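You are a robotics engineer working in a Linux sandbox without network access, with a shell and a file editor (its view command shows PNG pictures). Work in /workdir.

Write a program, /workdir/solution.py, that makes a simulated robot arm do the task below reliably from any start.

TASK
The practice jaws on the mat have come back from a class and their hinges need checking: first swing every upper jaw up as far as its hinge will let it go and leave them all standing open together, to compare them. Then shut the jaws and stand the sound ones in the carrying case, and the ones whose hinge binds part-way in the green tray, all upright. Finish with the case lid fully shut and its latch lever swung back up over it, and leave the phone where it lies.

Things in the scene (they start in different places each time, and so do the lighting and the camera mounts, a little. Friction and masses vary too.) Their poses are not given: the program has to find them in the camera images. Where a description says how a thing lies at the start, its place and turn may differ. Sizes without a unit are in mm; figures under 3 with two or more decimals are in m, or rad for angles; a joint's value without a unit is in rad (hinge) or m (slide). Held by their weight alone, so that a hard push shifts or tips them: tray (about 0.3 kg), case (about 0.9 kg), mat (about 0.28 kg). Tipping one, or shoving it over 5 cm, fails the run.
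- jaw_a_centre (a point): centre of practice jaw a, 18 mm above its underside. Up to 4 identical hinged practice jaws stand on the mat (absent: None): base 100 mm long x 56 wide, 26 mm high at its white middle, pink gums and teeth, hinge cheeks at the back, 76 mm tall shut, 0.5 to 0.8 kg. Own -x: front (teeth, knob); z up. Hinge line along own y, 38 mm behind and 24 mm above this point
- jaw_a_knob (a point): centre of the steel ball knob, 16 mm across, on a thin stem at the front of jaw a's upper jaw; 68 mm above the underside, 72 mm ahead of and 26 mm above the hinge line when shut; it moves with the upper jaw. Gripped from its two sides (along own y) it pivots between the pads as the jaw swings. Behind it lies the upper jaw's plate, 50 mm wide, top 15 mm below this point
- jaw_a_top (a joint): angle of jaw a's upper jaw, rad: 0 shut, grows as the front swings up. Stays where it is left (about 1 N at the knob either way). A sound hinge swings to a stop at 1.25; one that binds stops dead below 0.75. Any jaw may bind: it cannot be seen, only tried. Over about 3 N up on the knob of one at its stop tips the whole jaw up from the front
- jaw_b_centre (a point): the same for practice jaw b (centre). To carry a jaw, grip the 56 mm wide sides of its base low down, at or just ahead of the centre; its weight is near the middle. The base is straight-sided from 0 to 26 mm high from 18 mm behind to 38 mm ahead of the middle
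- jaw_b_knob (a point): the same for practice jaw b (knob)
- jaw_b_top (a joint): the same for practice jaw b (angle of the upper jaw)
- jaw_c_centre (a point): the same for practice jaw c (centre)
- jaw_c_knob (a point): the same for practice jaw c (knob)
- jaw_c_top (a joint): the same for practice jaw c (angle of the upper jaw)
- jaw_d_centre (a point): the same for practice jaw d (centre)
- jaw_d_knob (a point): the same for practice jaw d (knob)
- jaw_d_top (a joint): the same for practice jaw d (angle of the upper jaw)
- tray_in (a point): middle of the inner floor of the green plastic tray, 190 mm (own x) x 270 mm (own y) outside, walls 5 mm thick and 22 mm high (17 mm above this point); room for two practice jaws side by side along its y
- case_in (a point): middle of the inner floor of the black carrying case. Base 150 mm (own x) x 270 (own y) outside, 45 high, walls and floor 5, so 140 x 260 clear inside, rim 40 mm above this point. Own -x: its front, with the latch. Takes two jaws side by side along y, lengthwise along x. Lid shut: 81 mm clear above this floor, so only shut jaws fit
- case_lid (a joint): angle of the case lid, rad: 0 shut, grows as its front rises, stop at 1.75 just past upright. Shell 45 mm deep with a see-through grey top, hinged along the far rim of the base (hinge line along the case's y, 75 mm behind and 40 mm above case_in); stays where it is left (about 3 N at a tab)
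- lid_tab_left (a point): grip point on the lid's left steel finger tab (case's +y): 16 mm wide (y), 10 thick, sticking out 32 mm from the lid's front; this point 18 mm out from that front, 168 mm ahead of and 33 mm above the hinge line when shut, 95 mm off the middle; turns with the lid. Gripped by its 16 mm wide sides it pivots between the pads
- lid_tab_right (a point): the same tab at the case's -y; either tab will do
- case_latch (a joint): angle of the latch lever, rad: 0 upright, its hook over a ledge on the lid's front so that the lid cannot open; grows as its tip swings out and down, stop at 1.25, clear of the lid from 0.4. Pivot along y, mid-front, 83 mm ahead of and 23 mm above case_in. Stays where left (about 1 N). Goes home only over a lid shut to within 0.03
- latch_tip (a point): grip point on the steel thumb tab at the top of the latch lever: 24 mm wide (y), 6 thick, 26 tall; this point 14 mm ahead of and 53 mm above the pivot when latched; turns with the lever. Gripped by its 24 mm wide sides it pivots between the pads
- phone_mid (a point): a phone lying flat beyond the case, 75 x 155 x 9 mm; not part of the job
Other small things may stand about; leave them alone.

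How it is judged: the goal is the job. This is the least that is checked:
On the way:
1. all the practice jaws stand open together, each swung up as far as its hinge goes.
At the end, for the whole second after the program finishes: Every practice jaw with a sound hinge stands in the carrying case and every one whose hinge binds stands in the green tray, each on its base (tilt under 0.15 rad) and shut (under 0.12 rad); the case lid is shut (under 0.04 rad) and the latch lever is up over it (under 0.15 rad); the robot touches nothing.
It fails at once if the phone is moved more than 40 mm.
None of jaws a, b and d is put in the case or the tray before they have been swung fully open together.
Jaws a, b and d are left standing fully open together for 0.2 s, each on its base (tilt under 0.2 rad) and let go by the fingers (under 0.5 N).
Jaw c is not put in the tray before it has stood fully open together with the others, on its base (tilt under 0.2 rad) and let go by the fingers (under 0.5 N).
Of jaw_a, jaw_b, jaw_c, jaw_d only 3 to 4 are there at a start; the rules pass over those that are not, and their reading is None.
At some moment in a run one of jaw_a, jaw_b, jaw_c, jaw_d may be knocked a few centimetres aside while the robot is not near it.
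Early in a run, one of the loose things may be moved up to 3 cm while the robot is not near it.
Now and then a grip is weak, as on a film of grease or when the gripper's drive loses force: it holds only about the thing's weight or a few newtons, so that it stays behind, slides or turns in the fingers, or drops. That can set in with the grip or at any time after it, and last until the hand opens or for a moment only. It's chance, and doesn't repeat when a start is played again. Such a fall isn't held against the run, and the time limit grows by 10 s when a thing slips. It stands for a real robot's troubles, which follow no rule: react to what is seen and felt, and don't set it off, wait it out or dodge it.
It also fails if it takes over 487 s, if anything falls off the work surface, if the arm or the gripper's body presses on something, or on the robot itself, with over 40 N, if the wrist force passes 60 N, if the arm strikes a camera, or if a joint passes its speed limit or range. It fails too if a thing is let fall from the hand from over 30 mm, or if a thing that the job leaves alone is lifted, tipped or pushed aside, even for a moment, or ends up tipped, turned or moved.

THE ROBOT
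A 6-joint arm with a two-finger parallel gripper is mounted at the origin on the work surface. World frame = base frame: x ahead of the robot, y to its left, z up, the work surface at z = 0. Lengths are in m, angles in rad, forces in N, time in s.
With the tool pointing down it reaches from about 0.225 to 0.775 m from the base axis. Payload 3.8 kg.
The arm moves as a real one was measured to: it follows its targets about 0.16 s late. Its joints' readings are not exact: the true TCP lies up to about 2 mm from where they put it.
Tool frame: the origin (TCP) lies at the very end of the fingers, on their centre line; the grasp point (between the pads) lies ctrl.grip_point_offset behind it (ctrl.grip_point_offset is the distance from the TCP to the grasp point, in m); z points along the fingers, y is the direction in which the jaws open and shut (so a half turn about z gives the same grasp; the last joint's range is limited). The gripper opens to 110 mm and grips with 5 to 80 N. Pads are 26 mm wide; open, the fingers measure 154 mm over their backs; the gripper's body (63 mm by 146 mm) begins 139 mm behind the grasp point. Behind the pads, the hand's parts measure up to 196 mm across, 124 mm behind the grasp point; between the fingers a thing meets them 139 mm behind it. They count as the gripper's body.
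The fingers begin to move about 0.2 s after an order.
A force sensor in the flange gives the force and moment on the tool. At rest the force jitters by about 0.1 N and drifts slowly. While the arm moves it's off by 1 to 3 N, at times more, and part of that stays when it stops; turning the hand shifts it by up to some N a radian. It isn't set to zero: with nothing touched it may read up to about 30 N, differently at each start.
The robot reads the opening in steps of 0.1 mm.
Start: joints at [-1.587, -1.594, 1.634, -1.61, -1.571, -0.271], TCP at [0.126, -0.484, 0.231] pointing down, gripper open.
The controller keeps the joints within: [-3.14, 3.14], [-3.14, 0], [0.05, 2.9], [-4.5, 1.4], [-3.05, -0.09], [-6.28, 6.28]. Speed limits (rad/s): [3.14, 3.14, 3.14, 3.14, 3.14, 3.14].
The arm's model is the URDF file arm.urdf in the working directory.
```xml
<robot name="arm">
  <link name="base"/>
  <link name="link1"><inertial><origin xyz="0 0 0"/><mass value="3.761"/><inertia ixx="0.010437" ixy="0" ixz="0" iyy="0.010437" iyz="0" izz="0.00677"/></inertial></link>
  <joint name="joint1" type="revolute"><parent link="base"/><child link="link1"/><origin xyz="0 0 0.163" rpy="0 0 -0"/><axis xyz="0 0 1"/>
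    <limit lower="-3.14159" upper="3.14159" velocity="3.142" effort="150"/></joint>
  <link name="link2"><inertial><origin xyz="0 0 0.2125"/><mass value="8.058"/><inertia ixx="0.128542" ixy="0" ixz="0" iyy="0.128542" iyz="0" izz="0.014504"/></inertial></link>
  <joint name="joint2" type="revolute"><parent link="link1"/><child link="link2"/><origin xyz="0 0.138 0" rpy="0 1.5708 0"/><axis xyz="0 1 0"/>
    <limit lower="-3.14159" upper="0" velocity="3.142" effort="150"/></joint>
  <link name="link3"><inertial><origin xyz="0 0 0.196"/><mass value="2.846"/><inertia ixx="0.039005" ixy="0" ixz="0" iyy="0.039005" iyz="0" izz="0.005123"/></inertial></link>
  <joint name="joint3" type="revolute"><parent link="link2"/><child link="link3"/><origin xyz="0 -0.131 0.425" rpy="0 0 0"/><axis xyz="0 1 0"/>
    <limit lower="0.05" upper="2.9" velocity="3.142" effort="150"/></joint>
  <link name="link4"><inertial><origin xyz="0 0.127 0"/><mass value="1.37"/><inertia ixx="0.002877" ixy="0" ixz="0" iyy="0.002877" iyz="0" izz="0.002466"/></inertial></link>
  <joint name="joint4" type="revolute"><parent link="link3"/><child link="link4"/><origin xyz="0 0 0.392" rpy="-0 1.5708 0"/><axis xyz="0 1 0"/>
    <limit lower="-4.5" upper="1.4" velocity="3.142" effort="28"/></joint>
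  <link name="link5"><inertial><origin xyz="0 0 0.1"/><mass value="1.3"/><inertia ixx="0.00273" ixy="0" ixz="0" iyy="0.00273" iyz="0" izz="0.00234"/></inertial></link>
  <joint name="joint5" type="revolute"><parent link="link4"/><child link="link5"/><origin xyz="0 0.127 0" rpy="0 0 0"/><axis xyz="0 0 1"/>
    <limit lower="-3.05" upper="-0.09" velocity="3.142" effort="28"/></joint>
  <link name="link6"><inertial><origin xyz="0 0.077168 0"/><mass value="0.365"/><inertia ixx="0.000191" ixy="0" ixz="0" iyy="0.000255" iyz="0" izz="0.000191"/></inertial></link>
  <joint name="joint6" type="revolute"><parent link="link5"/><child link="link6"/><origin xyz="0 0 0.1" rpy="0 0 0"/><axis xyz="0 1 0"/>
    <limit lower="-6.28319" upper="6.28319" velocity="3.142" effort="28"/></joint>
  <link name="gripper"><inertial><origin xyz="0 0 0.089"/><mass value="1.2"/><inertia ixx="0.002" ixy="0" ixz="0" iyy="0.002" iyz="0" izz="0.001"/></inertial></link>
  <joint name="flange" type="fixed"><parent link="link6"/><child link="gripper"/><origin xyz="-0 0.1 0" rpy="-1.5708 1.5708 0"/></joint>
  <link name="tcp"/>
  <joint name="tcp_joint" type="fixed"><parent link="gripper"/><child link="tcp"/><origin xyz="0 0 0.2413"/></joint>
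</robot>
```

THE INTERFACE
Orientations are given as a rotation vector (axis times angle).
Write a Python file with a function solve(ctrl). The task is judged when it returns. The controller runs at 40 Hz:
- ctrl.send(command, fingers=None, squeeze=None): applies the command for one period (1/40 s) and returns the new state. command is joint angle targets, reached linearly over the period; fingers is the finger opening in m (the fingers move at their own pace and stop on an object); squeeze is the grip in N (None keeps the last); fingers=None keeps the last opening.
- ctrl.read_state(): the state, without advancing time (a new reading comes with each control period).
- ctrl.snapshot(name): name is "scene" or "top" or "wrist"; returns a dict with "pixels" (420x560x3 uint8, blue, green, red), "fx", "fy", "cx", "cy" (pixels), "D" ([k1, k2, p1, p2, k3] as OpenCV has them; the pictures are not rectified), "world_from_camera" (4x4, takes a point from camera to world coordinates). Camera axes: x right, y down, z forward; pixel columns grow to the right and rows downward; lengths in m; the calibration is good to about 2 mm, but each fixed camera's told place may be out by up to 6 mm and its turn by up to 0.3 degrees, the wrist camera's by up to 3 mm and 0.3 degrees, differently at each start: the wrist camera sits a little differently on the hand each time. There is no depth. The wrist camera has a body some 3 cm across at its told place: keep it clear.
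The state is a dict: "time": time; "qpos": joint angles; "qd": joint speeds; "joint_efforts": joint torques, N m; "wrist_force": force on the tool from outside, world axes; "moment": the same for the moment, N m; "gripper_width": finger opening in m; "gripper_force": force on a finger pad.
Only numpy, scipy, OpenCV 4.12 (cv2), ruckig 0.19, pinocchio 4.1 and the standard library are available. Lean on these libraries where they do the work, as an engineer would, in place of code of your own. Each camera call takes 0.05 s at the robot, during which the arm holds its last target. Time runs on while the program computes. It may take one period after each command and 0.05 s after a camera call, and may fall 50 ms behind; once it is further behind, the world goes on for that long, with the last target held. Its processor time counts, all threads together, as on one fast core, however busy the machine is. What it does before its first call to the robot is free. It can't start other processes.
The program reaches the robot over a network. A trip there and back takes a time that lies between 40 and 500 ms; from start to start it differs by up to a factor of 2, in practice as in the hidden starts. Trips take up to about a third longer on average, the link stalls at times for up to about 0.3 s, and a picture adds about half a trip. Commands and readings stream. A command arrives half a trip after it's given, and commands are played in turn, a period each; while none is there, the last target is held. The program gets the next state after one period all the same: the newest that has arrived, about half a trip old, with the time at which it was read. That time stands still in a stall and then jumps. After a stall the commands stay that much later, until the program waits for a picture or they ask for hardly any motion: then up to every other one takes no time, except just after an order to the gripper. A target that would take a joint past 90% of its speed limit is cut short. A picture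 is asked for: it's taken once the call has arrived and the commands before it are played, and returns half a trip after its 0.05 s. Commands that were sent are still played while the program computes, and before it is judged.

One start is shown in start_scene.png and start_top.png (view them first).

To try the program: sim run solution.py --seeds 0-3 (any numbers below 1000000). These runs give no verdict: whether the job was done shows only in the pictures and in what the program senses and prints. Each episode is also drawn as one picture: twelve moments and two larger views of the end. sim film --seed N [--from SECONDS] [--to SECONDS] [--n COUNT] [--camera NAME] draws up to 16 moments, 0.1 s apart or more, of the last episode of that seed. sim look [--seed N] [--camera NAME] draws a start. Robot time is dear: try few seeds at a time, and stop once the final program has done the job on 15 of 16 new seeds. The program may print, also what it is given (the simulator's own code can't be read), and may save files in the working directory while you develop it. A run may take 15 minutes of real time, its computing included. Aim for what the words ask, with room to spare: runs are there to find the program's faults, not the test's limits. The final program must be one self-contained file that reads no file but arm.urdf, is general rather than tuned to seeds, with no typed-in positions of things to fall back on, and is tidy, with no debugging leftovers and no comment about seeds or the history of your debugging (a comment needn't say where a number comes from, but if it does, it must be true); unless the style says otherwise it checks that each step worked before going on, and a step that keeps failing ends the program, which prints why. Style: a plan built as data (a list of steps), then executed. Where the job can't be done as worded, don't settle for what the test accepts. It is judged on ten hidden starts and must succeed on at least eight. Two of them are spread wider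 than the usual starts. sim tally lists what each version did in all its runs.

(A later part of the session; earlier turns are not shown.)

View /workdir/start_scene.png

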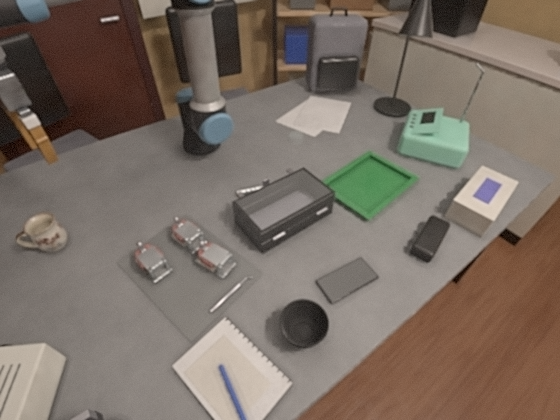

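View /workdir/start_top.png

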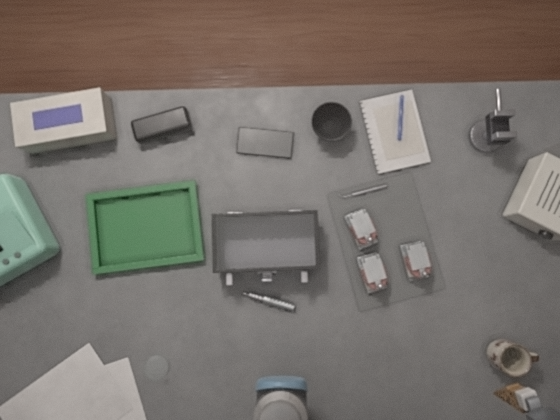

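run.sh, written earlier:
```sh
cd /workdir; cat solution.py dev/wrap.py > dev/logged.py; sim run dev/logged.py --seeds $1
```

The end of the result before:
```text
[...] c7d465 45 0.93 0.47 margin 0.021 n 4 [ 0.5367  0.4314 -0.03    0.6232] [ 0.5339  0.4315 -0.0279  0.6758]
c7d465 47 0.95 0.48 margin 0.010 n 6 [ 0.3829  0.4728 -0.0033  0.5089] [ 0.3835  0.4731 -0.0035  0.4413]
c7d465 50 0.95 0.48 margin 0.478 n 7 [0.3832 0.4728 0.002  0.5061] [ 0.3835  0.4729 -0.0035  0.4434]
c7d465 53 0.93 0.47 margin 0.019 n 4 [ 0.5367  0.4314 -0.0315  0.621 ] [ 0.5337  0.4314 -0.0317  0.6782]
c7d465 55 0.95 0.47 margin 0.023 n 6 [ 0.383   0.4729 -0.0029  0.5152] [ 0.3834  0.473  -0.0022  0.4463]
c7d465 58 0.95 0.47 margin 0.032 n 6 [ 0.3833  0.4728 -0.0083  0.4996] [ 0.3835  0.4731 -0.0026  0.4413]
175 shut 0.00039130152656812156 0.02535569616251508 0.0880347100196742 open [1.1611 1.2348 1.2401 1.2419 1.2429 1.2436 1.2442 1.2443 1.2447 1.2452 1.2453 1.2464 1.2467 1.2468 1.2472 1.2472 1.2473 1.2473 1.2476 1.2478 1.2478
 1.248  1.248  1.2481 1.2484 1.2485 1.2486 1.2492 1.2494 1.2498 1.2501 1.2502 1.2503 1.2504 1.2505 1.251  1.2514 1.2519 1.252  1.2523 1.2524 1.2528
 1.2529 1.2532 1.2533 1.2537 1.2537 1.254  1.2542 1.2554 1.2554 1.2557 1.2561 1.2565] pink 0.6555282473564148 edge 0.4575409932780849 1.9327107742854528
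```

```bash
cd /workdir; PYTHONPATH=dev python3 - <<'E'
from ed import *
span('    def fit(self, model','# ---------------------------------------------------------------------------- the arm','''    def edge_table(self, model, pose, free, others, span):
        """For the visible edge points: the picture's edge strength up to `span` pixels to either side, in
        quarter pixels; how far the pose's `free` entries move them sideways; and their weights."""
        pixels, normals, weights, seen = self.visible_edges(model, pose, others)
        nudged = [model.edge_points(changed(pose, i, pose[i] + 1e-4), self.eye)[0] for i in free]
        slopes = np.array([((self.project(points) - pixels) * normals).sum(axis=1) / 1e-4 for points in nudged])
        offsets = np.arange(-span - 0.5, span + 0.51, 0.25)
        across = (pixels[:, None] + offsets[:, None] * normals[:, None]).astype(np.float32)
        values = cv2.remap(self.channels, across, None, cv2.INTER_CUBIC, borderMode=cv2.BORDER_REPLICATE)
        contrast = np.linalg.norm(values[seen, 4:] - values[seen, :-4], axis=2)
        return contrast / (contrast + 0.08), slopes.reshape(len(free), len(seen)).T[seen], weights[seen]


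def edge_tables(views, *arguments):
    return map(np.concatenate, zip(*(view.edge_table(*arguments) for view in views)))


def fit(views, model, pose, spread, others=(), span=8):
    """Move the model, by about `spread` (by pose index), until its edges lie on the pictures' edges.

    Returns (mean edge strength, pose).  `others` are (model, pose) pairs that may hide it.
    """
    rng = np.random.default_rng(0)
    pose, free, sigma = pose.copy(), list(spread), np.array(list(spread.values()))
    for radius in (2.5, 0.8):
        strength, slopes, weights = edge_tables(views, model, pose, free, others, span)
        if len(weights) < 20:
            return 0.0, pose
        weights, rows = weights / weights.sum(), np.arange(len(weights)) * strength.shape[1]
        root = np.linalg.cholesky(np.linalg.inv((slopes.T * weights) @ slopes / radius ** 2 + np.diag(sigma ** -2)))
        move = np.zeros(len(free))
        for shrink, kept in ((1.0, 1), (0.45, 1), (0.2, 4), (0.1, 12)):
            trials = move + shrink * rng.standard_normal((400, len(free))) @ root.T
            trials[0] = move
            columns = np.clip(np.rint((trials @ slopes.T + span) * 4).astype(int), 0, strength.shape[1] - 1)
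            scores = strength.ravel()[columns + rows] @ weights
            move = trials[np.argsort(scores)[-kept:]].mean(axis=0)
        pose[free] += move
    return scores.max(), pose


def evidence(views, model, pose, others=()):
    """Sum of what speaks for and against a pose: each edge point counts against it where there is no edge."""
    strength, _, weights = edge_tables(views, model, pose, [], others, 0.5)
    return (strength.max(axis=1) - 0.3) @ weights


''')
rep('view.fit(fingers, seen,','fit([view], fingers, seen,')
rep('view.fit(JAW, pose, {X: 3 * MM, Y: MM','fit([view], JAW, pose, {X: 3 * MM, Y: MM')
span('def jaw_in(','class Job:','''def jaw_by_colour(view, guess, reach):
    """Find a jaw roughly, by its pink gums, within `reach` of a guess.  Returns (score, pose)."""
    match = partial(view.match_colour, JAW, view.pink)
    angles = np.arange(0, 1.3, 0.125)
    _, pose = match(variants(guess, TOP, angles), reach)
    score, pose = match(variants(pose, YAW, pose[YAW] + np.arange(-5, 6) * 0.1), 0.02)
    if score < 0.8:
        _, pose = match([turned for top in {0.0, guess[TOP]}
                         for turned in variants(changed(guess, TOP, top), YAW, np.arange(-15, 16) * 0.2)], reach)
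    _, pose = match(variants(pose, TOP, angles), 0.02)
    return match(variants(pose, YAW, pose[YAW] + np.arange(-2, 3) * 0.04), 0.02)


def jaw_by_edges(views, rough, expected, others):
    """Fit a roughly found jaw.  A wider angle looks like a place further back, so several angles are tried."""
    hiding = [(JAW, other) for other in others if 0.07 < np.linalg.norm(rough[:2] - other[:2]) < 0.13]
    starts = [expected] if np.linalg.norm(expected[:2] - rough[:2]) < 0.015 else []
    for top in np.unique(np.clip(rough[TOP] + np.arange(-2, 3) * 0.08, 0, SOUND_STOP)):
        starts.append(views[0].match_colour(JAW, views[0].pink, [changed(rough, TOP, top)], 0.015, 1)[1])
    fits = [fit(views, JAW, start, {X: 3 * MM, Y: 3 * MM, YAW: 0.06, TOP: 0.06}, hiding) for start in starts]
    return fit(views, JAW, max(fits, key=lambda found: found[0])[1], {X: MM, Y: MM, YAW: 0.02, TOP: 0.02}, hiding)


''')
span('    def look_from(','    def find_tray','''    def look_from(self, pose, camera_x, height, pitch, side):
        """One of a stereo pair of wrist pictures, taken above the point `camera_x` along a thing's x axis."""
        goal = make_pose([pose[X], pose[Y], height], pose[YAW], pitch)
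        goal[:2] += (rotation_of(pose) @ [camera_x, side * 0.075, 0] - rotation_of(goal) @ CAMERA_IN_HAND)[:2]
        self.arm.rise(min(self.safe_height, self.arm.target[Z] + 0.07))
        self.arm.fingers(FULLY_OPEN)
        nearby = np.linalg.norm(goal[:3] - self.arm.target[:3]) < 0.19 and abs(height - self.arm.target[Z]) < MM
        self.arm.travel(goal, height if nearby and self.case[LID] > 1.5 else self.safe_height)
        return self.arm.wrist_view()

    def sides_of(self, pose):
        """The two sides of a thing, the hand's side first."""
        return (1, -1) if to_own(pose, self.arm.target[:3])[Y] > 0 else (-1, 1)

''')
span('    def look_at_case(','    def container_of','''    def look_at_case(self):
        for _ in range(3):
            raised = self.case[LID] > 0.15
            stance = (0.04, 0.265, 0.0) if raised else (-0.11, 0.23, -0.17)
            views = [self.look_from(self.case, *stance, side) for side in self.sides_of(self.case)]
            yaws = self.case[YAW] + np.arange(-5, 6) * 0.025
            lids = np.arange(0, 1.76, 0.05) if raised else np.arange(0, 0.3, 0.04)
            _, pose = views[0].match_edges(CASE, variants(self.case, YAW, yaws), 0.045)
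            _, pose = views[0].match_edges(CASE, variants(pose, LID, lids), 0.02)
            score, pose = fit(views, CASE, pose, {X: 3 * MM, Y: 3 * MM, YAW: 0.02, LID: 0.03})
            if pose[LID] < 0.15:
                shut_score, shut = fit(views, CASE, changed(pose, LID, 0), {X: 3 * MM, Y: MM, Z: 2 * MM, YAW: 0.01})
                if pose[LID] < 0.025 or shut_score > score:
                    score, pose = shut_score, changed(shut, Z, np.clip(shut[Z], -3 * MM, 3 * MM))
            if score < 0.4:
                self.case[LID] = 0.0 if raised else LID_OPEN
                continue
            if not raised:    # the latch's angle shows only from in front
                pose = max(variants(pose, LATCH, np.arange(0, 1.26, 0.02)),
                           key=lambda latched: evidence(views, LEVER, latched, [(CASE, latched)]))
            moved = np.linalg.norm(pose[:2] - self.case[:2])
            self.case = pose
            if moved < 0.025 and (pose[LID] > 0.15) == raised:
                return
        raise StepFailed("the case was not seen clearly")

''')
span('        guess = jaw.pose\n','    def look_at_jaw','''        guess = jaw.pose
        for _ in range(3):
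            guess = changed(guess, Z, MAT_TOP if self.container_of(guess) is None else FLOOR_TOP)
            near, far = self.sides_of(guess)
            view = self.look_from(guess, -0.025, 0.165, 0.0, near)
            score, rough = jaw_by_colour(view, guess, reach)
            if score < 0.45 or any(np.linalg.norm(rough[:2] - other[:2]) < 0.04 for other in others):
                return False
            if np.linalg.norm(rough[:2] - guess[:2]) < 0.025 and abs(wrap(rough[YAW] - guess[YAW])) < 0.35:
                edges, rough = jaw_by_edges([view, self.look_from(guess, -0.025, 0.165, 0.0, far)], rough, guess, others)
                if score > 0.6 and edges > 0.38:
                    jaw.pose = rough
                    return True
            guess = rough
        return False

''')
rep('arm.grip(JAW_WIDTH, 20.0)','arm.grip(JAW_WIDTH, CARRYING_SQUEEZE)')
rep('arm.now.pad_force < 10','arm.now.pad_force < CARRYING_SQUEEZE / 2')
rep('SOUND_STOP, BINDS_BELOW =','CARRYING_SQUEEZE = 18.0    # holds a jaw well, and lets it slide before the wrist force grows large\nSOUND_STOP, BINDS_BELOW =')
save()
E
cat > dev/t6.py <<'E'
import sys,time;sys.path.insert(0,'dev');sys.path.insert(0,'.')
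from vt import *
from solution import *
I=[]
for f in sorted(glob.glob('data/run_*.pkl')):
    L=pickle.load(open(f,'rb'));op=[t for t,m in L['ev'] if m.startswith('turn (0.75')];cl=[t for t,m in L['ev'] if m.startswith('turn (-0.06')]+[999]
    for i,n,sc,p,eye in L['fits']:
        if n=='LEVER':
            v=View(L['shots'][i]);v.eye=eye;v.bgr=L['shots'][i]['pixels'];t=L['shots'][i]['state']['time'];I.append((v,p,bool(op) and op[0]<t<cl[0]))
def mk(D):
    g=type('o',(),D)
    return Model([Prism(rectangle(g.b0,g.b1,-12,12),28,g.h0,LATCH_TAB,edges='sides'),Prism(rectangle(-100,g.h1,-12,12),g.h0,g.hz,LATCH_TAB,edges='top bottom'),Prism(rectangle(-100,-94,-12,12),g.hz,94,LATCH_TAB,edges='top sides')],1.5)
D=dict(b0=-89,b1=-83,h0=62,h1=-78,hz=68)
A=[max(np.arange(.6,.8,.01),key=lambda a:evidence([v],LEVER,changed(p,LATCH,a))) if o else 0 for v,p,o in I]
sc=lambda D:sum(evidence([v],m,changed(p,LATCH,a),[(CASE,p)]) for m in[mk(D)] for (v,p,o),a in zip(I,A))
for it in range(2):
    for k in D:D[k]=max([D[k]+d for d in(-6,-4,-3,-2,-1,0,1,2,3,4,6)],key=lambda x:sc({**D,k:x}))
    print(D)
m=mk(D);ims=[]
for (v,p,o),a in zip(I,A):
    an=np.arange(0,1.26,.02);e=np.array([evidence([v],m,changed(p,LATCH,x),[(CASE,p)]) for x in an]);b=an[e.argmax()]
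    print(o,'%.2f best %.2f %.1f alt %.1f'%(a,b,e.max(),e[abs(an-b)>.25].max()));ims.append(overlay(v,m,changed(p,LATCH,b),40,3.5))
cv2.imwrite('m.png',sheet(ims,6))
E
python3 dev/t6.py
```

View /workdir/m.png

```text
{'b0': -83, 'b1': -82, 'h0': 64, 'h1': -75, 'hz': 66}
{'b0': -80, 'b1': -80, 'h0': 67, 'h1': -75, 'hz': 67}
False 0.00 best 0.02 30.0 alt 4.9
False 0.00 best 0.00 32.2 alt 4.6
True 0.66 best 0.66 63.8 alt 38.9
True 0.66 best 0.66 67.0 alt 37.2
True 0.66 best 0.70 64.1 alt 37.8
True 0.66 best 0.66 68.8 alt 40.6
False 0.00 best 0.02 34.0 alt 7.9
False 0.00 best 0.00 35.8 alt 3.0
False 0.00 best 0.00 46.4 alt 10.2
True 0.70 best 0.70 50.8 alt 24.9
True 0.71 best 0.70 52.5 alt 25.8
True 0.69 best 0.70 52.2 alt 30.4
True 0.69 best 0.68 49.1 alt 30.7
False 0.00 best 0.00 45.3 alt 8.5
False 0.00 best 0.00 38.1 alt 6.0
False 0.00 best 0.00 38.3 alt 3.4
True 0.67 best 0.68 49.5 alt 28.0
True 0.68 best 0.68 51.5 alt 29.0
True 0.65 best 0.66 50.5 alt 32.0
True 0.74 best 0.76 41.8 alt 21.9
False 0.00 best 0.00 36.9 alt 6.2
False 0.00 best 0.00 59.1 alt 27.9
False 0.00 best 0.00 56.0 alt 25.3
True 0.69 best 0.70 71.1 alt 36.1
True 0.69 best 0.68 70.4 alt 36.3
True 0.69 best 0.68 70.8 alt 37.9
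True 0.69 best 0.68 71.7 alt 36.2
True 0.70 best 0.70 73.4 alt 39.3
False 0.00 best 0.00 34.2 alt 6.6
/workdir/solution.py:101: RuntimeWarning: invalid value encountered in divide
  self.normals = np.vstack([sides / np.linalg.norm(sides, axis=1)[:, None], UP, -UP])
```

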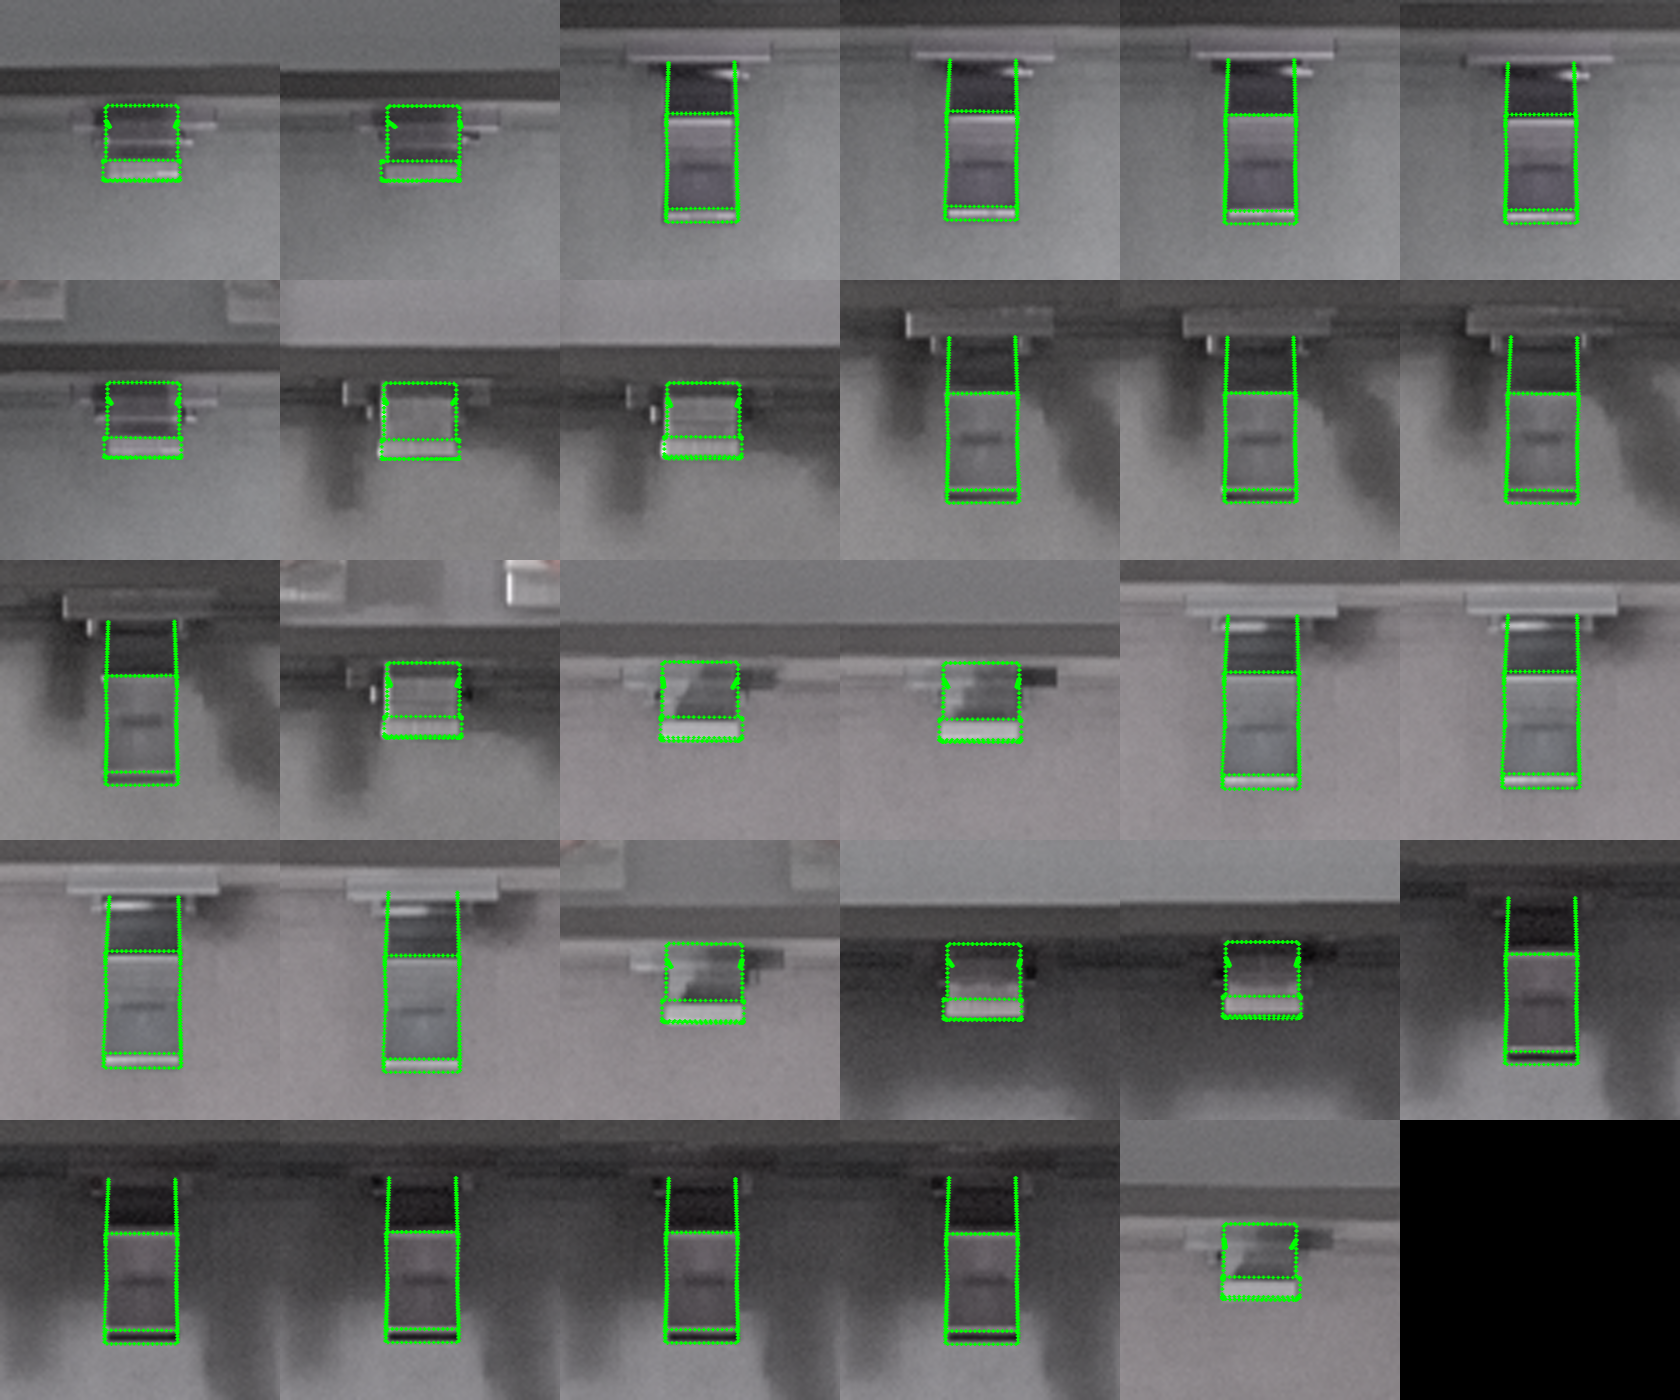

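```bash
cd /workdir; for s in $(seq 10 39); do sim look --seed $s --camera top; done | sed 's/picture: //' > looks.txt; python3 -c "
import sys;sys.path.insert(0,'dev')
from vt import *
cv2.imwrite('m.png',sheet([cv2.imread(f.strip())[110:400,60:500] for f in open('looks.txt')],5,.9))"
```

View /workdir/m.png

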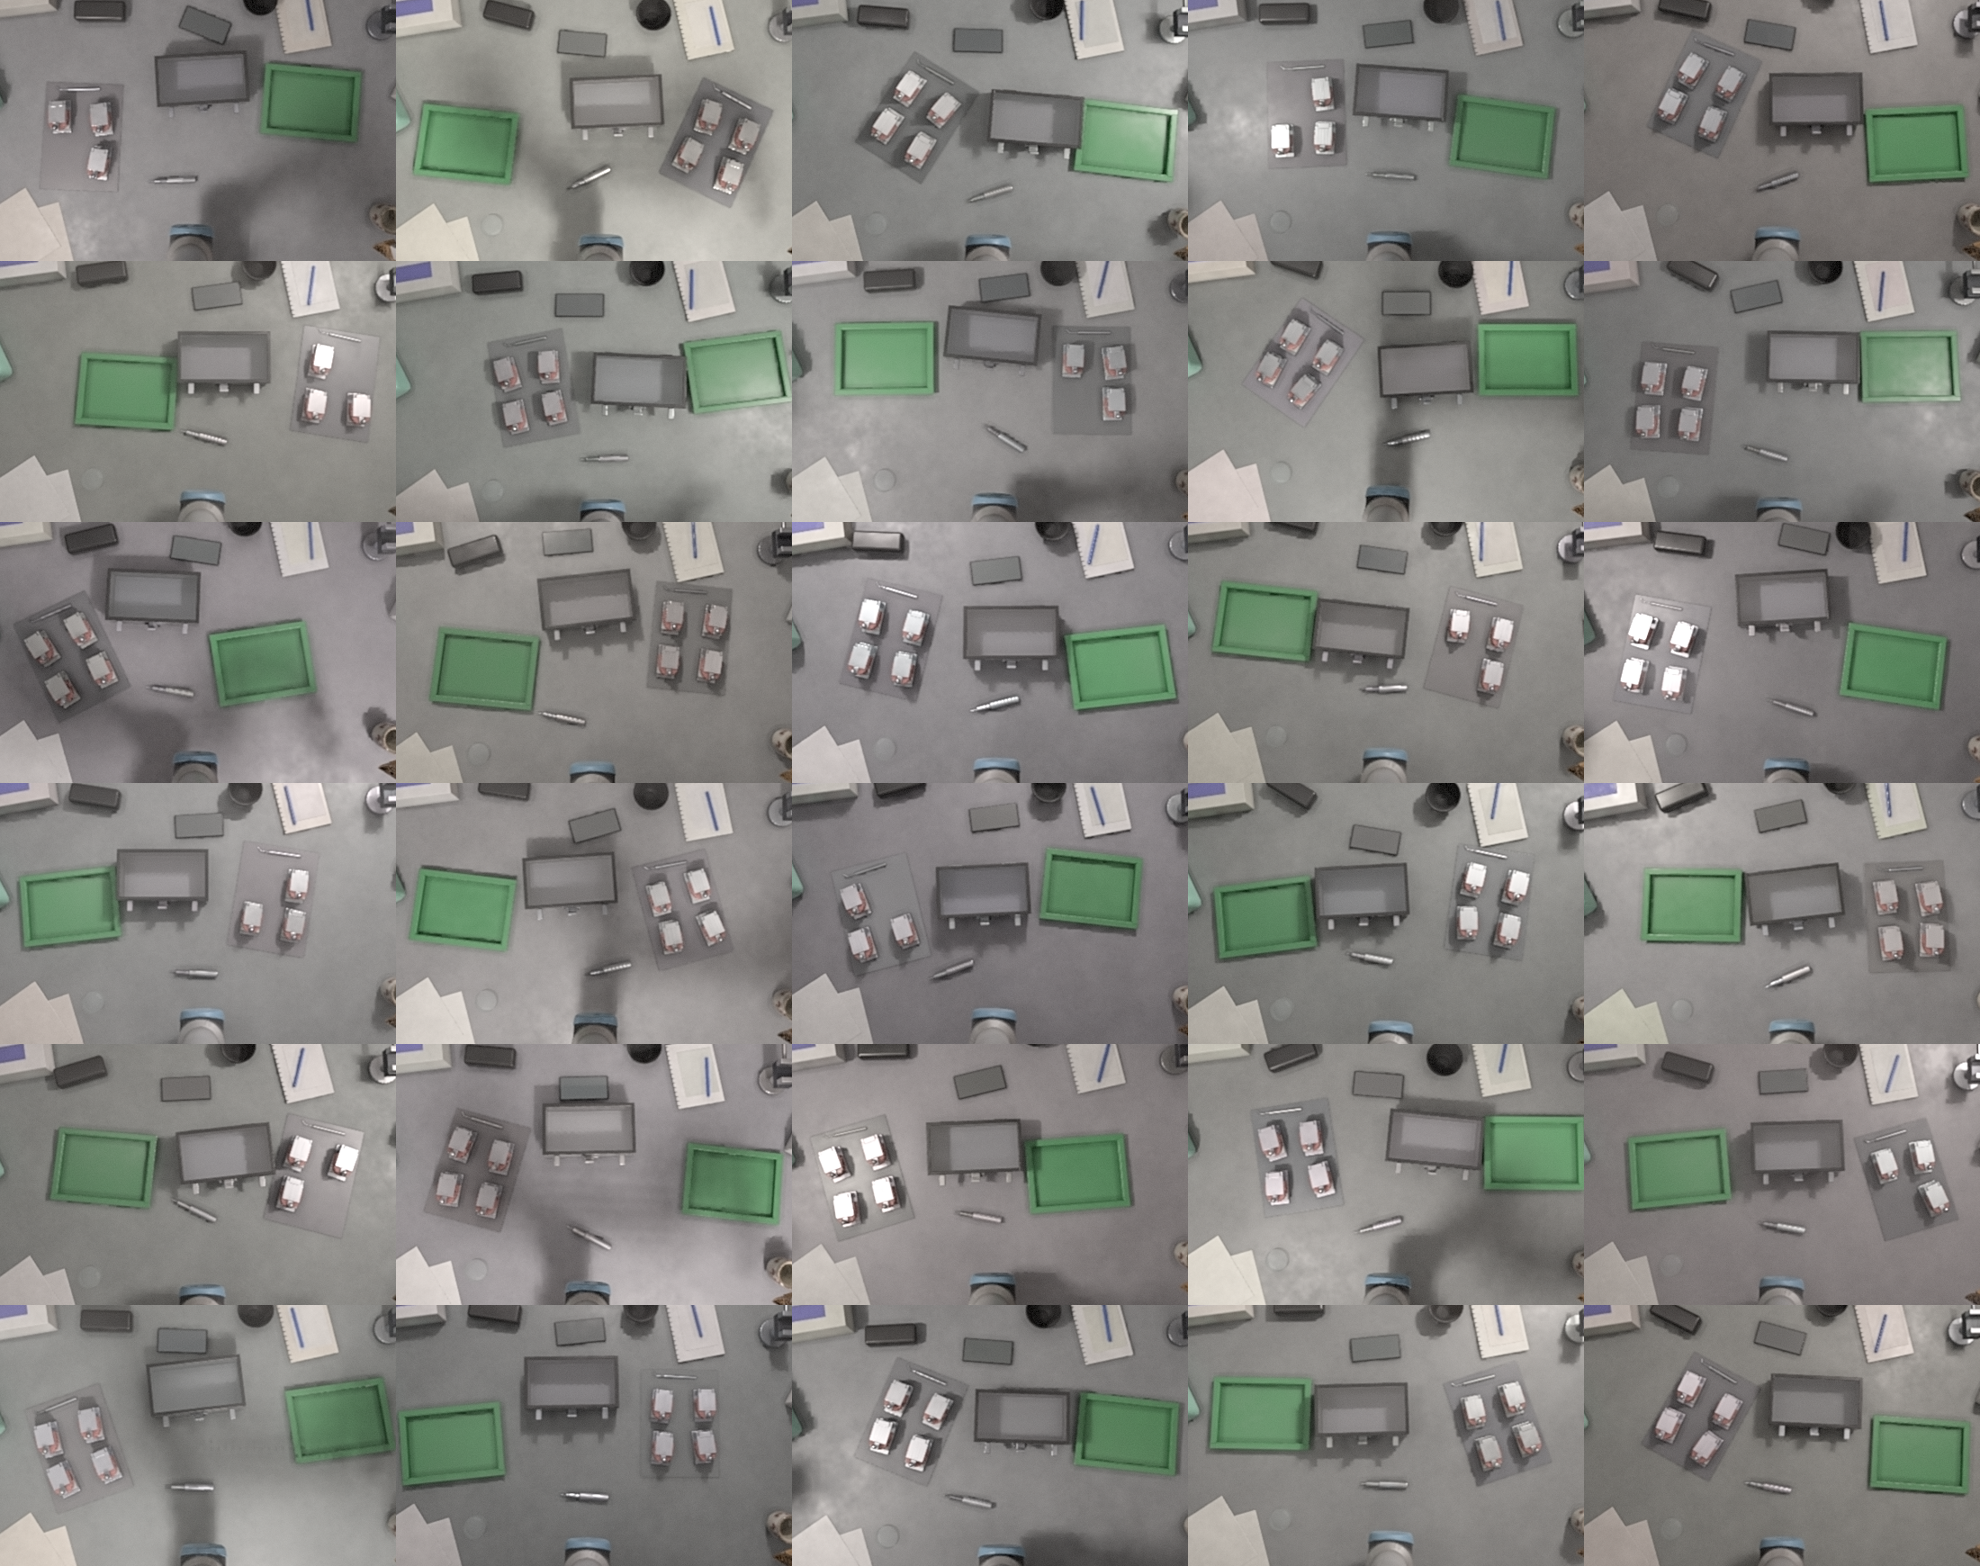

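```bash
cd /workdir; PYTHONPATH=dev python3 - <<'E'
from ed import *
span('LEVER = Model(','TRAY_OUTLINE =','''LEVER = Model([
    Prism(rectangle(-86, -80, -12, 12), 28, 64, LATCH_TAB, edges="sides"),           # shank
    Prism(rectangle(-100, -75.5, -12, 12), 64, 67, LATCH_TAB, edges="top bottom"),   # hook
    Prism(rectangle(-100, -94, -12, 12), 67, 94, LATCH_TAB, edges="top sides"),      # thumb tab
], spacing=1.5)

''')
span('    def look_in_hand(','    def stow(','''    def sag_in_hand(self, grip):
        """How much lower than planned the held jaw's lowest corner hangs; None if it is not seen to be held."""
        view, hand = self.arm.wrist_view(), self.arm.now.hand
        planned = make_pose(to_world(changed(hand, PITCH, 0), -grip), hand[YAW])
        starts = [planned + make_pose([0, 0, -drop], pitch=pitch) for drop in (0, 0.012) for pitch in (0, -0.2, 0.2)]
        _, pose = view.match_edges(JAW, starts, 0.012, blur=1.0)
        score, pose = fit([view], JAW, pose, {X: 3 * MM, Y: MM, Z: 4 * MM, YAW: 0.02, PITCH: 0.08})
        if score < 0.38 or not self.arm.holds(JAW_WIDTH):
            return None
        return max(0.0, planned[Z] - to_world(pose, JAW.parts[0].corners)[:, Z].min() - 3 * MM)

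    def set_down(self, hand, sag):
        """Lower what is held towards this pose until it lands, and let go."""
        arm = self.arm
        if arm.now.width > 5 * MM:
            arm.settle(0.15)
            carried = arm.recent(0.2)
            arm.move(changed(hand, Z, min(hand[Z] + (sag or 0), arm.target[Z])), speed=0.025, acceleration=0.4,
                     abort=lambda: load(arm.recent(0.08), carried, 0)[Z] > 11)
            arm.wait(0.15)
        arm.release(JAW_CLEARING)

''')
span('        arm.fingers(0.074)','    def withdraw','''        arm.fingers(JAW_CLEARING)
        arm.travel(changed(pick, Z, pick[Z] + 0.085), 0.11)
        arm.move(pick, speed=0.12, acceleration=0.6)
        arm.grip(JAW_WIDTH, CARRYING_SQUEEZE)
        arm.move(changed(pick, Z, pick[Z] + 0.014), speed=0.08, acceleration=0.5)
        sag = self.sag_in_hand(grip)
        if sag is None or sag > 4 * MM or arm.now.pad_force < CARRYING_SQUEEZE / 2:
            self.set_down(pick, sag)
            raise StepFailed("the grip on the jaw was weak")

        way = [changed(pick, Z, max(height, arm.target[Z])), changed(put, Z, height)]
        behind = to_own(self.case, pick[:3])[X]
        if self.case[LID] > 0.15 and behind > 0.005:
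            way.insert(1, way[0] - make_pose(behind * rotation_of(self.case)[:, 0]))
        if arm.move(*way, speed=0.35, acceleration=1.0, abort=lambda: arm.now.width < 0.04):
            if arm.holds(JAW_WIDTH):
                arm.move(changed(put, Z, min(put[Z] + 0.03, height)), speed=0.15, acceleration=0.8)
            sag = self.sag_in_hand(grip)
        last_held = [r.hand for r in arm.readings if r.width > 0.04 or r is arm.readings[0]][-1]
        jaw.pose = make_pose([last_held[X], last_held[Y], MAT_TOP], last_held[YAW])
        dropped = arm.now.width < 0.04
        self.set_down(changed(arm.target, Z, put[Z]), None if dropped else sag)
        if dropped:
            raise StepFailed("the jaw slipped out of the fingers")

''')
rep('JAW_WIDTH, JAW_HEIGHT = 0.056, 0.076\n','JAW_WIDTH, JAW_HEIGHT = 0.056, 0.076\nJAW_CLEARING = 0.074    # finger opening that passes the gums\n')
rep('return max(tops + [0.025]) + 0.015','return max(tops + [0.025]) + 0.02')
save()
w=open('dev/wrap.py').read()
w=w.replace("_trace(View, 'fit', _ff)","""_fit = fit
def fit(views, m, *a):
    r = _fit(views, m, *a)
    _ev('fit ' + _ff(views[-1], r, m)); return r
_je = jaw_by_edges
def jaw_by_edges(views, *a):
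    n, k = len(_LOG['ev']), len(_LOG['fits']); r = _je(views, *a)
    alts = ' '.join('%.2f:%.2f' % (f[3][TOP], f[2]) for f in _LOG['fits'][k:-1])
    del _LOG['ev'][n:-1]; del _LOG['fits'][k:-1]; _LOG['ev'][-1] = (_LOG['ev'][-1][0], _LOG['ev'][-1][1] + '  ' + alts)
    _LOG.setdefault('pairs', []).append((len(_LOG['shots']) - 1, [v.eye for v in views], a, r)); return r
_jc = jaw_by_colour
def jaw_by_colour(*a):
    r = _jc(*a); _ev('match_colour %.2f' % r[0]); return r
_trace(Job, 'look_at_case', lambda s, r: f'{s.case}')""")
w=w.replace("_trace(View, 'match_colour', lambda s, r, *a: f'{r[0]:.2f}')\n","")
w=w.replace("'look_in_hand', lambda s, r, *a: f'{r[0]-r[1]} w","'sag_in_hand', lambda s, r, *a: f'{r} w")
open('dev/wrap.py','w').write(w)
E
time sh dev/run.sh 1,3,12,18
```

```text
seed 1: stopped at 314.37 s: the program stopped with an error, or used up its computing time (314.37 s, 8.93 s of it while the program computed)
  peaks (forces smoothed over 0.04 s; joint_speed as a share of its limit): {'wrist_N': 11.55, 'joint_speed': 0.51}
  printed:
    Traceback (most recent call last):
      File "/workdir/dev/logged.py", line 1165, in solve
        finally: _pk.dump(_LOG, open(name, 'wb'))
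                 ~~~~~~~~^^^^^^^^^^^^^^^^^^^^^^^^
    OSError: [Errno 27] File too large
    data/run_685d12.pkl
    Finished: jaw 4 binds (0.62 rad), jaw 3 is sound (1.24 rad), jaw 2 binds (0.44 rad), jaw 1 is sound (1.25 rad)
seed 3: stopped at 352.61 s: the program stopped with an error, or used up its computing time (352.61 s, 9.43 s of it while the program computed)
  peaks (forces smoothed over 0.04 s; joint_speed as a share of its limit): {'wrist_N': 9.84, 'joint_speed': 0.53}
  printed:
    Traceback (most recent call last):
      File "/workdir/dev/logged.py", line 1165, in solve
        finally: _pk.dump(_LOG, open(name, 'wb'))
                 ~~~~~~~~^^^^^^^^^^^^^^^^^^^^^^^^
    OSError: [Errno 27] File too large
    data/run_508184.pkl
    Finished: jaw 4 is sound (1.24 rad), jaw 3 binds (0.62 rad), jaw 2 binds (0.43 rad), jaw 1 is sound (1.25 rad)
seed 12: stopped at 384.81 s: the program stopped with an error, or used up its computing time (384.81 s, 10.28 s of it while the program computed)
  peaks (forces smoothed over 0.04 s; joint_speed as a share of its limit): {'wrist_N': 11.06, 'joint_speed': 0.62}
  printed:
    Traceback (most recent call last):
      File "/workdir/dev/logged.py", line 1165, in solve
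        finally: _pk.dump(_LOG, open(name, 'wb'))
                 ~~~~~~~~^^^^^^^^^^^^^^^^^^^^^^^^
    OSError: [Errno 27] File too large
    data/run_f5133c.pkl
    Giving up: could not shut the lid: its check never held
seed 18: stopped at 355.04 s: the program stopped with an error, or used up its computing time (355.04 s, 9.85 s of it while the program computed)
  peaks (forces smoothed over 0.04 s; joint_speed as a share of its limit): {'wrist_N': 10.41, 'joint_speed': 0.72}
  printed:
    Traceback (most recent call last):
      File "/workdir/dev/logged.py", line 1165, in solve
        finally: _pk.dump(_LOG, open(name, 'wb'))
                 ~~~~~~~~^^^^^^^^^^^^^^^^^^^^^^^^
    OSError: [Errno 27] File too large
    data/run_bc2426.pkl
    Finished: jaw 4 is sound (1.23 rad), jaw 3 is sound (1.23 rad), jaw 2 binds (0.48 rad), jaw 1 binds (0.63 rad)
seed 1 drawn, picture: /workdir/pics/film_11_1.png
seed 3 drawn, picture: /workdir/pics/film_11_3.png
seed 12 drawn, picture: /workdir/pics/film_11_12.png
seed 18 drawn, picture: /workdir/pics/film_11_18.png
4 run

real	14m52.145s
user	0m0.057s
sys	0m0.034s
```

```bash
cd /workdir; ls -la data | tail -14; sim film --seed 12 --from 285 --to 384 --n 16 --camera wrist
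```

View /workdir/pics/film_11_12.png

```text
drwxr-xr-x 2 agent agent     4096 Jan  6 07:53 .
drwxr-xr-x 5 agent agent     4096 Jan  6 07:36 ..
-rw-r--r-- 1 agent agent    50748 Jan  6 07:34 ev1.pkl
-rw-r--r-- 1 agent agent 23160821 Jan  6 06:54 exp1.pkl
-rw-r--r-- 1 agent agent 34088640 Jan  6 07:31 run_0d4fbc.pkl
-rw-r--r-- 1 agent agent 67108864 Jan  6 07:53 run_508184.pkl
-rw-r--r-- 1 agent agent 35184298 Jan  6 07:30 run_54f476.pkl
-rw-r--r-- 1 agent agent 41929867 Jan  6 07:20 run_602c0c.pkl
-rw-r--r-- 1 agent agent 67108864 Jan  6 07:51 run_685d12.pkl
-rw-r--r-- 1 agent agent 34441083 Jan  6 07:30 run_a9107b.pkl
-rw-r--r-- 1 agent agent 67108864 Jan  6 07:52 run_bc2426.pkl
-rw-r--r-- 1 agent agent 45733642 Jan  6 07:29 run_c7d465.pkl
-rw-r--r-- 1 agent agent 67108864 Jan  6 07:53 run_f5133c.pkl
-rw-r--r-- 1 agent agent  7062002 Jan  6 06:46 survey_217970.pkl
picture: /workdir/pics/part_0_12.png
```

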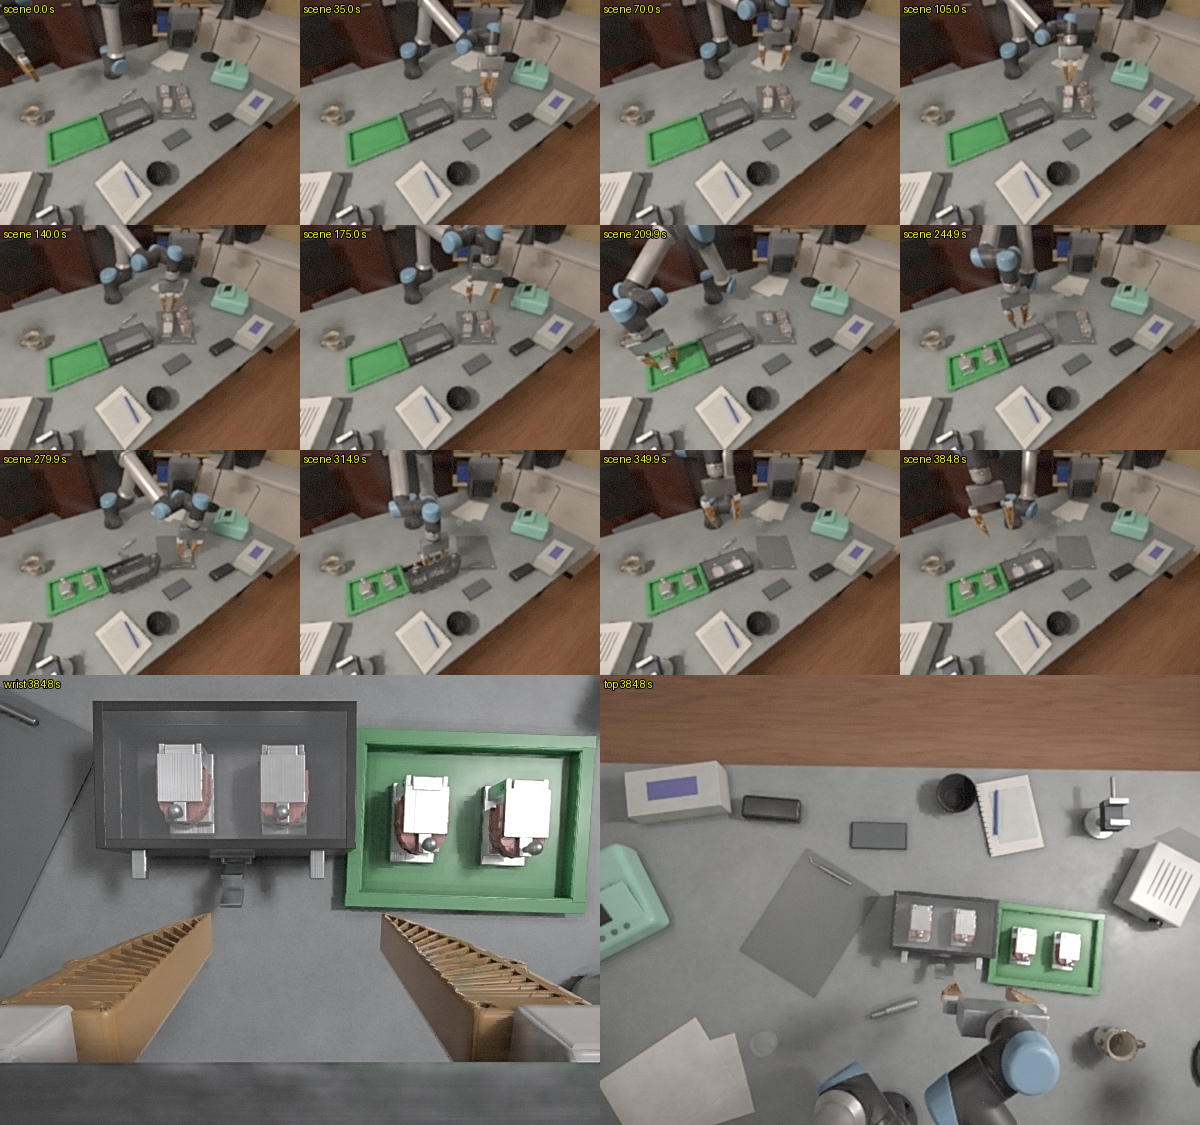

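```bash
cd /workdir; cat > dev/t7.py <<'E'
import sys,time,io;sys.path.insert(0,'dev');sys.path.insert(0,'.')
from vt import *
from solution import *
for r in('f5133c','685d12','508184','bc2426'):
    u=pickle._Unpickler(open('data/run_%s.pkl'%r,'rb'))
    try:u.load()
    except Exception as e:pass
    shots=[v for v in u.memo.values() if isinstance(v,dict) and 'pixels' in v and 'state' in v and v['name']=='wrist']
    class C:
        def snapshot(s,n):return s.sh
        def read_state(s):return s.sh['state']
    c=C();c.sh=shots[0];arm=Arm(c);arm.wait=lambda t:0;V=[]
    for sh in shots:
        c.sh=sh;v=arm.wrist_view();v.t=sh['state']['time'];v.h=arm.now.hand
        if abs(v.h[PITCH]+.17)<.02:V.append(v)
    print(r,len(shots),np.median(arm.camera_shifts,0)*1e3,np.round(np.diff([s['state']['time'] for s in shots])[:24],1))
    for a,b in zip(V[::2],V[1::2]):
        p=make_pose((a.eye+b.eye)/2*[1,1,0],a.h[YAW]);p[:3]+=rotation_of(p)[:,0]*.11
        _,p=a.match_edges(CASE,variants(p,YAW,p[YAW]+np.arange(-5,6)*.025),.045)
        f0=fit([a,b],CASE,p,{X:.003,Y:.003,Z:.002,YAW:.02});f1=fit([a,b],CASE,p,{X:.003,Y:.003,LID:.03,YAW:.02});f2=fit([a,b],CASE,f0[1],{X:.003,Y:.001,LID:.03,Z:.002,YAW:.01})
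        an=np.arange(0,1.26,.02);e=np.array([evidence([a,b],LEVER,changed(f0[1],LATCH,x),[(CASE,f0[1])]) for x in an]);bb=an[e.argmax()]
        print('%.0f shut %.3f z %.4f | lid %.3f %.3f | both %.3f %.3f z %.4f | latch %.2f %.0f alt %.0f'%(a.t,f0[0],f0[1][Z],f1[0],f1[1][LID],f2[0],f2[1][LID],f2[1][Z],bb,e.max(),e[abs(an-bb)>.25].max()))
E
python3 dev/t7.py; rm data/run_{f5133c,685d12,508184,bc2426}.pkl
```

```text
f5133c 84 [-2.3038 -0.4721 -1.2501] [ 2.1  2.4  2.   1.9  2.1  2.5  2.5  2.   2.1  1.9  2.   1.8 17.7  2.   2.1  2.1 12.3  2.   2.2  1.9 18.   2.   2.2  1.7]
4 shut 0.520 z -0.0001 | lid 0.524 0.023 | both 0.534 0.027 z -0.0013 | latch 0.00 99 alt -4
241 shut 0.519 z 0.0003 | lid 0.526 0.021 | both 0.531 0.031 z -0.0014 | latch 0.00 94 alt -4
251 shut 0.517 z -0.0001 | lid 0.520 0.021 | both 0.524 0.010 z -0.0007 | latch 0.70 94 alt 33
255 shut 0.521 z -0.0004 | lid 0.530 0.023 | both 0.539 0.033 z -0.0011 | latch 0.72 96 alt 36
685d12 85 [-0.3667 -1.9931 -0.1403] [ 1.7  2.2  1.8  1.7  1.7  1.9  1.7  1.7  1.8  1.4  1.7 12.   1.7  1.8  1.8 16.5  1.7  1.9  1.4  1.7 11.   1.7  1.7  1.7]
3 shut 0.495 z -0.0015 | lid 0.477 -0.007 | both 0.497 0.005 z -0.0017 | latch 0.00 73 alt -15
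210 shut 0.487 z -0.0013 | lid 0.478 -0.000 | both 0.495 0.013 z -0.0019 | latch 0.00 72 alt -18
220 shut 0.485 z -0.0015 | lid 0.470 -0.001 | both 0.490 0.010 z -0.0018 | latch 0.72 85 alt 19
223 shut 0.485 z -0.0015 | lid 0.473 -0.003 | both 0.491 0.015 z -0.0020 | latch 0.72 85 alt 23
508184 84 [-1.5446 -0.1002 -0.7521] [ 1.8  2.2  1.8  1.9  1.7  2.   1.8  1.9  1.9  1.5  1.7 16.5  1.7  1.5  1.8 12.2  1.7  2.   1.9 12.7  1.6 13.6  1.7 12.2]
3 shut 0.527 z -0.0003 | lid 0.527 0.005 | both 0.533 0.005 z -0.0006 | latch 0.00 103 alt 15
245 shut 0.517 z -0.0001 | lid 0.520 0.009 | both 0.526 0.013 z -0.0011 | latch 0.00 94 alt 4
255 shut 0.509 z -0.0012 | lid 0.511 0.010 | both 0.519 0.013 z -0.0011 | latch 0.72 115 alt 37
258 shut 0.511 z -0.0004 | lid 0.516 0.011 | both 0.523 0.015 z -0.0011 | latch 0.72 110 alt 40
bc2426 84 [ 0.3912  0.3918 -1.5548] [ 2.1  2.4  2.   2.   1.9  2.2  2.   2.2  2.   2.   2.1  2.   2.  17.5  2.   2.1  1.9 17.8  2.   2.1  2.  12.6  1.9  2.2]
4 shut 0.544 z -0.0008 | lid 0.537 -0.004 | both 0.545 0.003 z -0.0012 | latch 0.00 79 alt -13
240 shut 0.533 z -0.0013 | lid 0.527 -0.001 | both 0.536 0.010 z -0.0020 | latch 0.02 81 alt 2
251 shut 0.532 z -0.0012 | lid 0.525 -0.020 | both 0.534 0.009 z -0.0016 | latch 0.70 113 alt 40
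254 shut 0.542 z -0.0013 | lid 0.533 -0.002 | both 0.545 0.007 z -0.0018 | latch 0.74 119 alt 43
```

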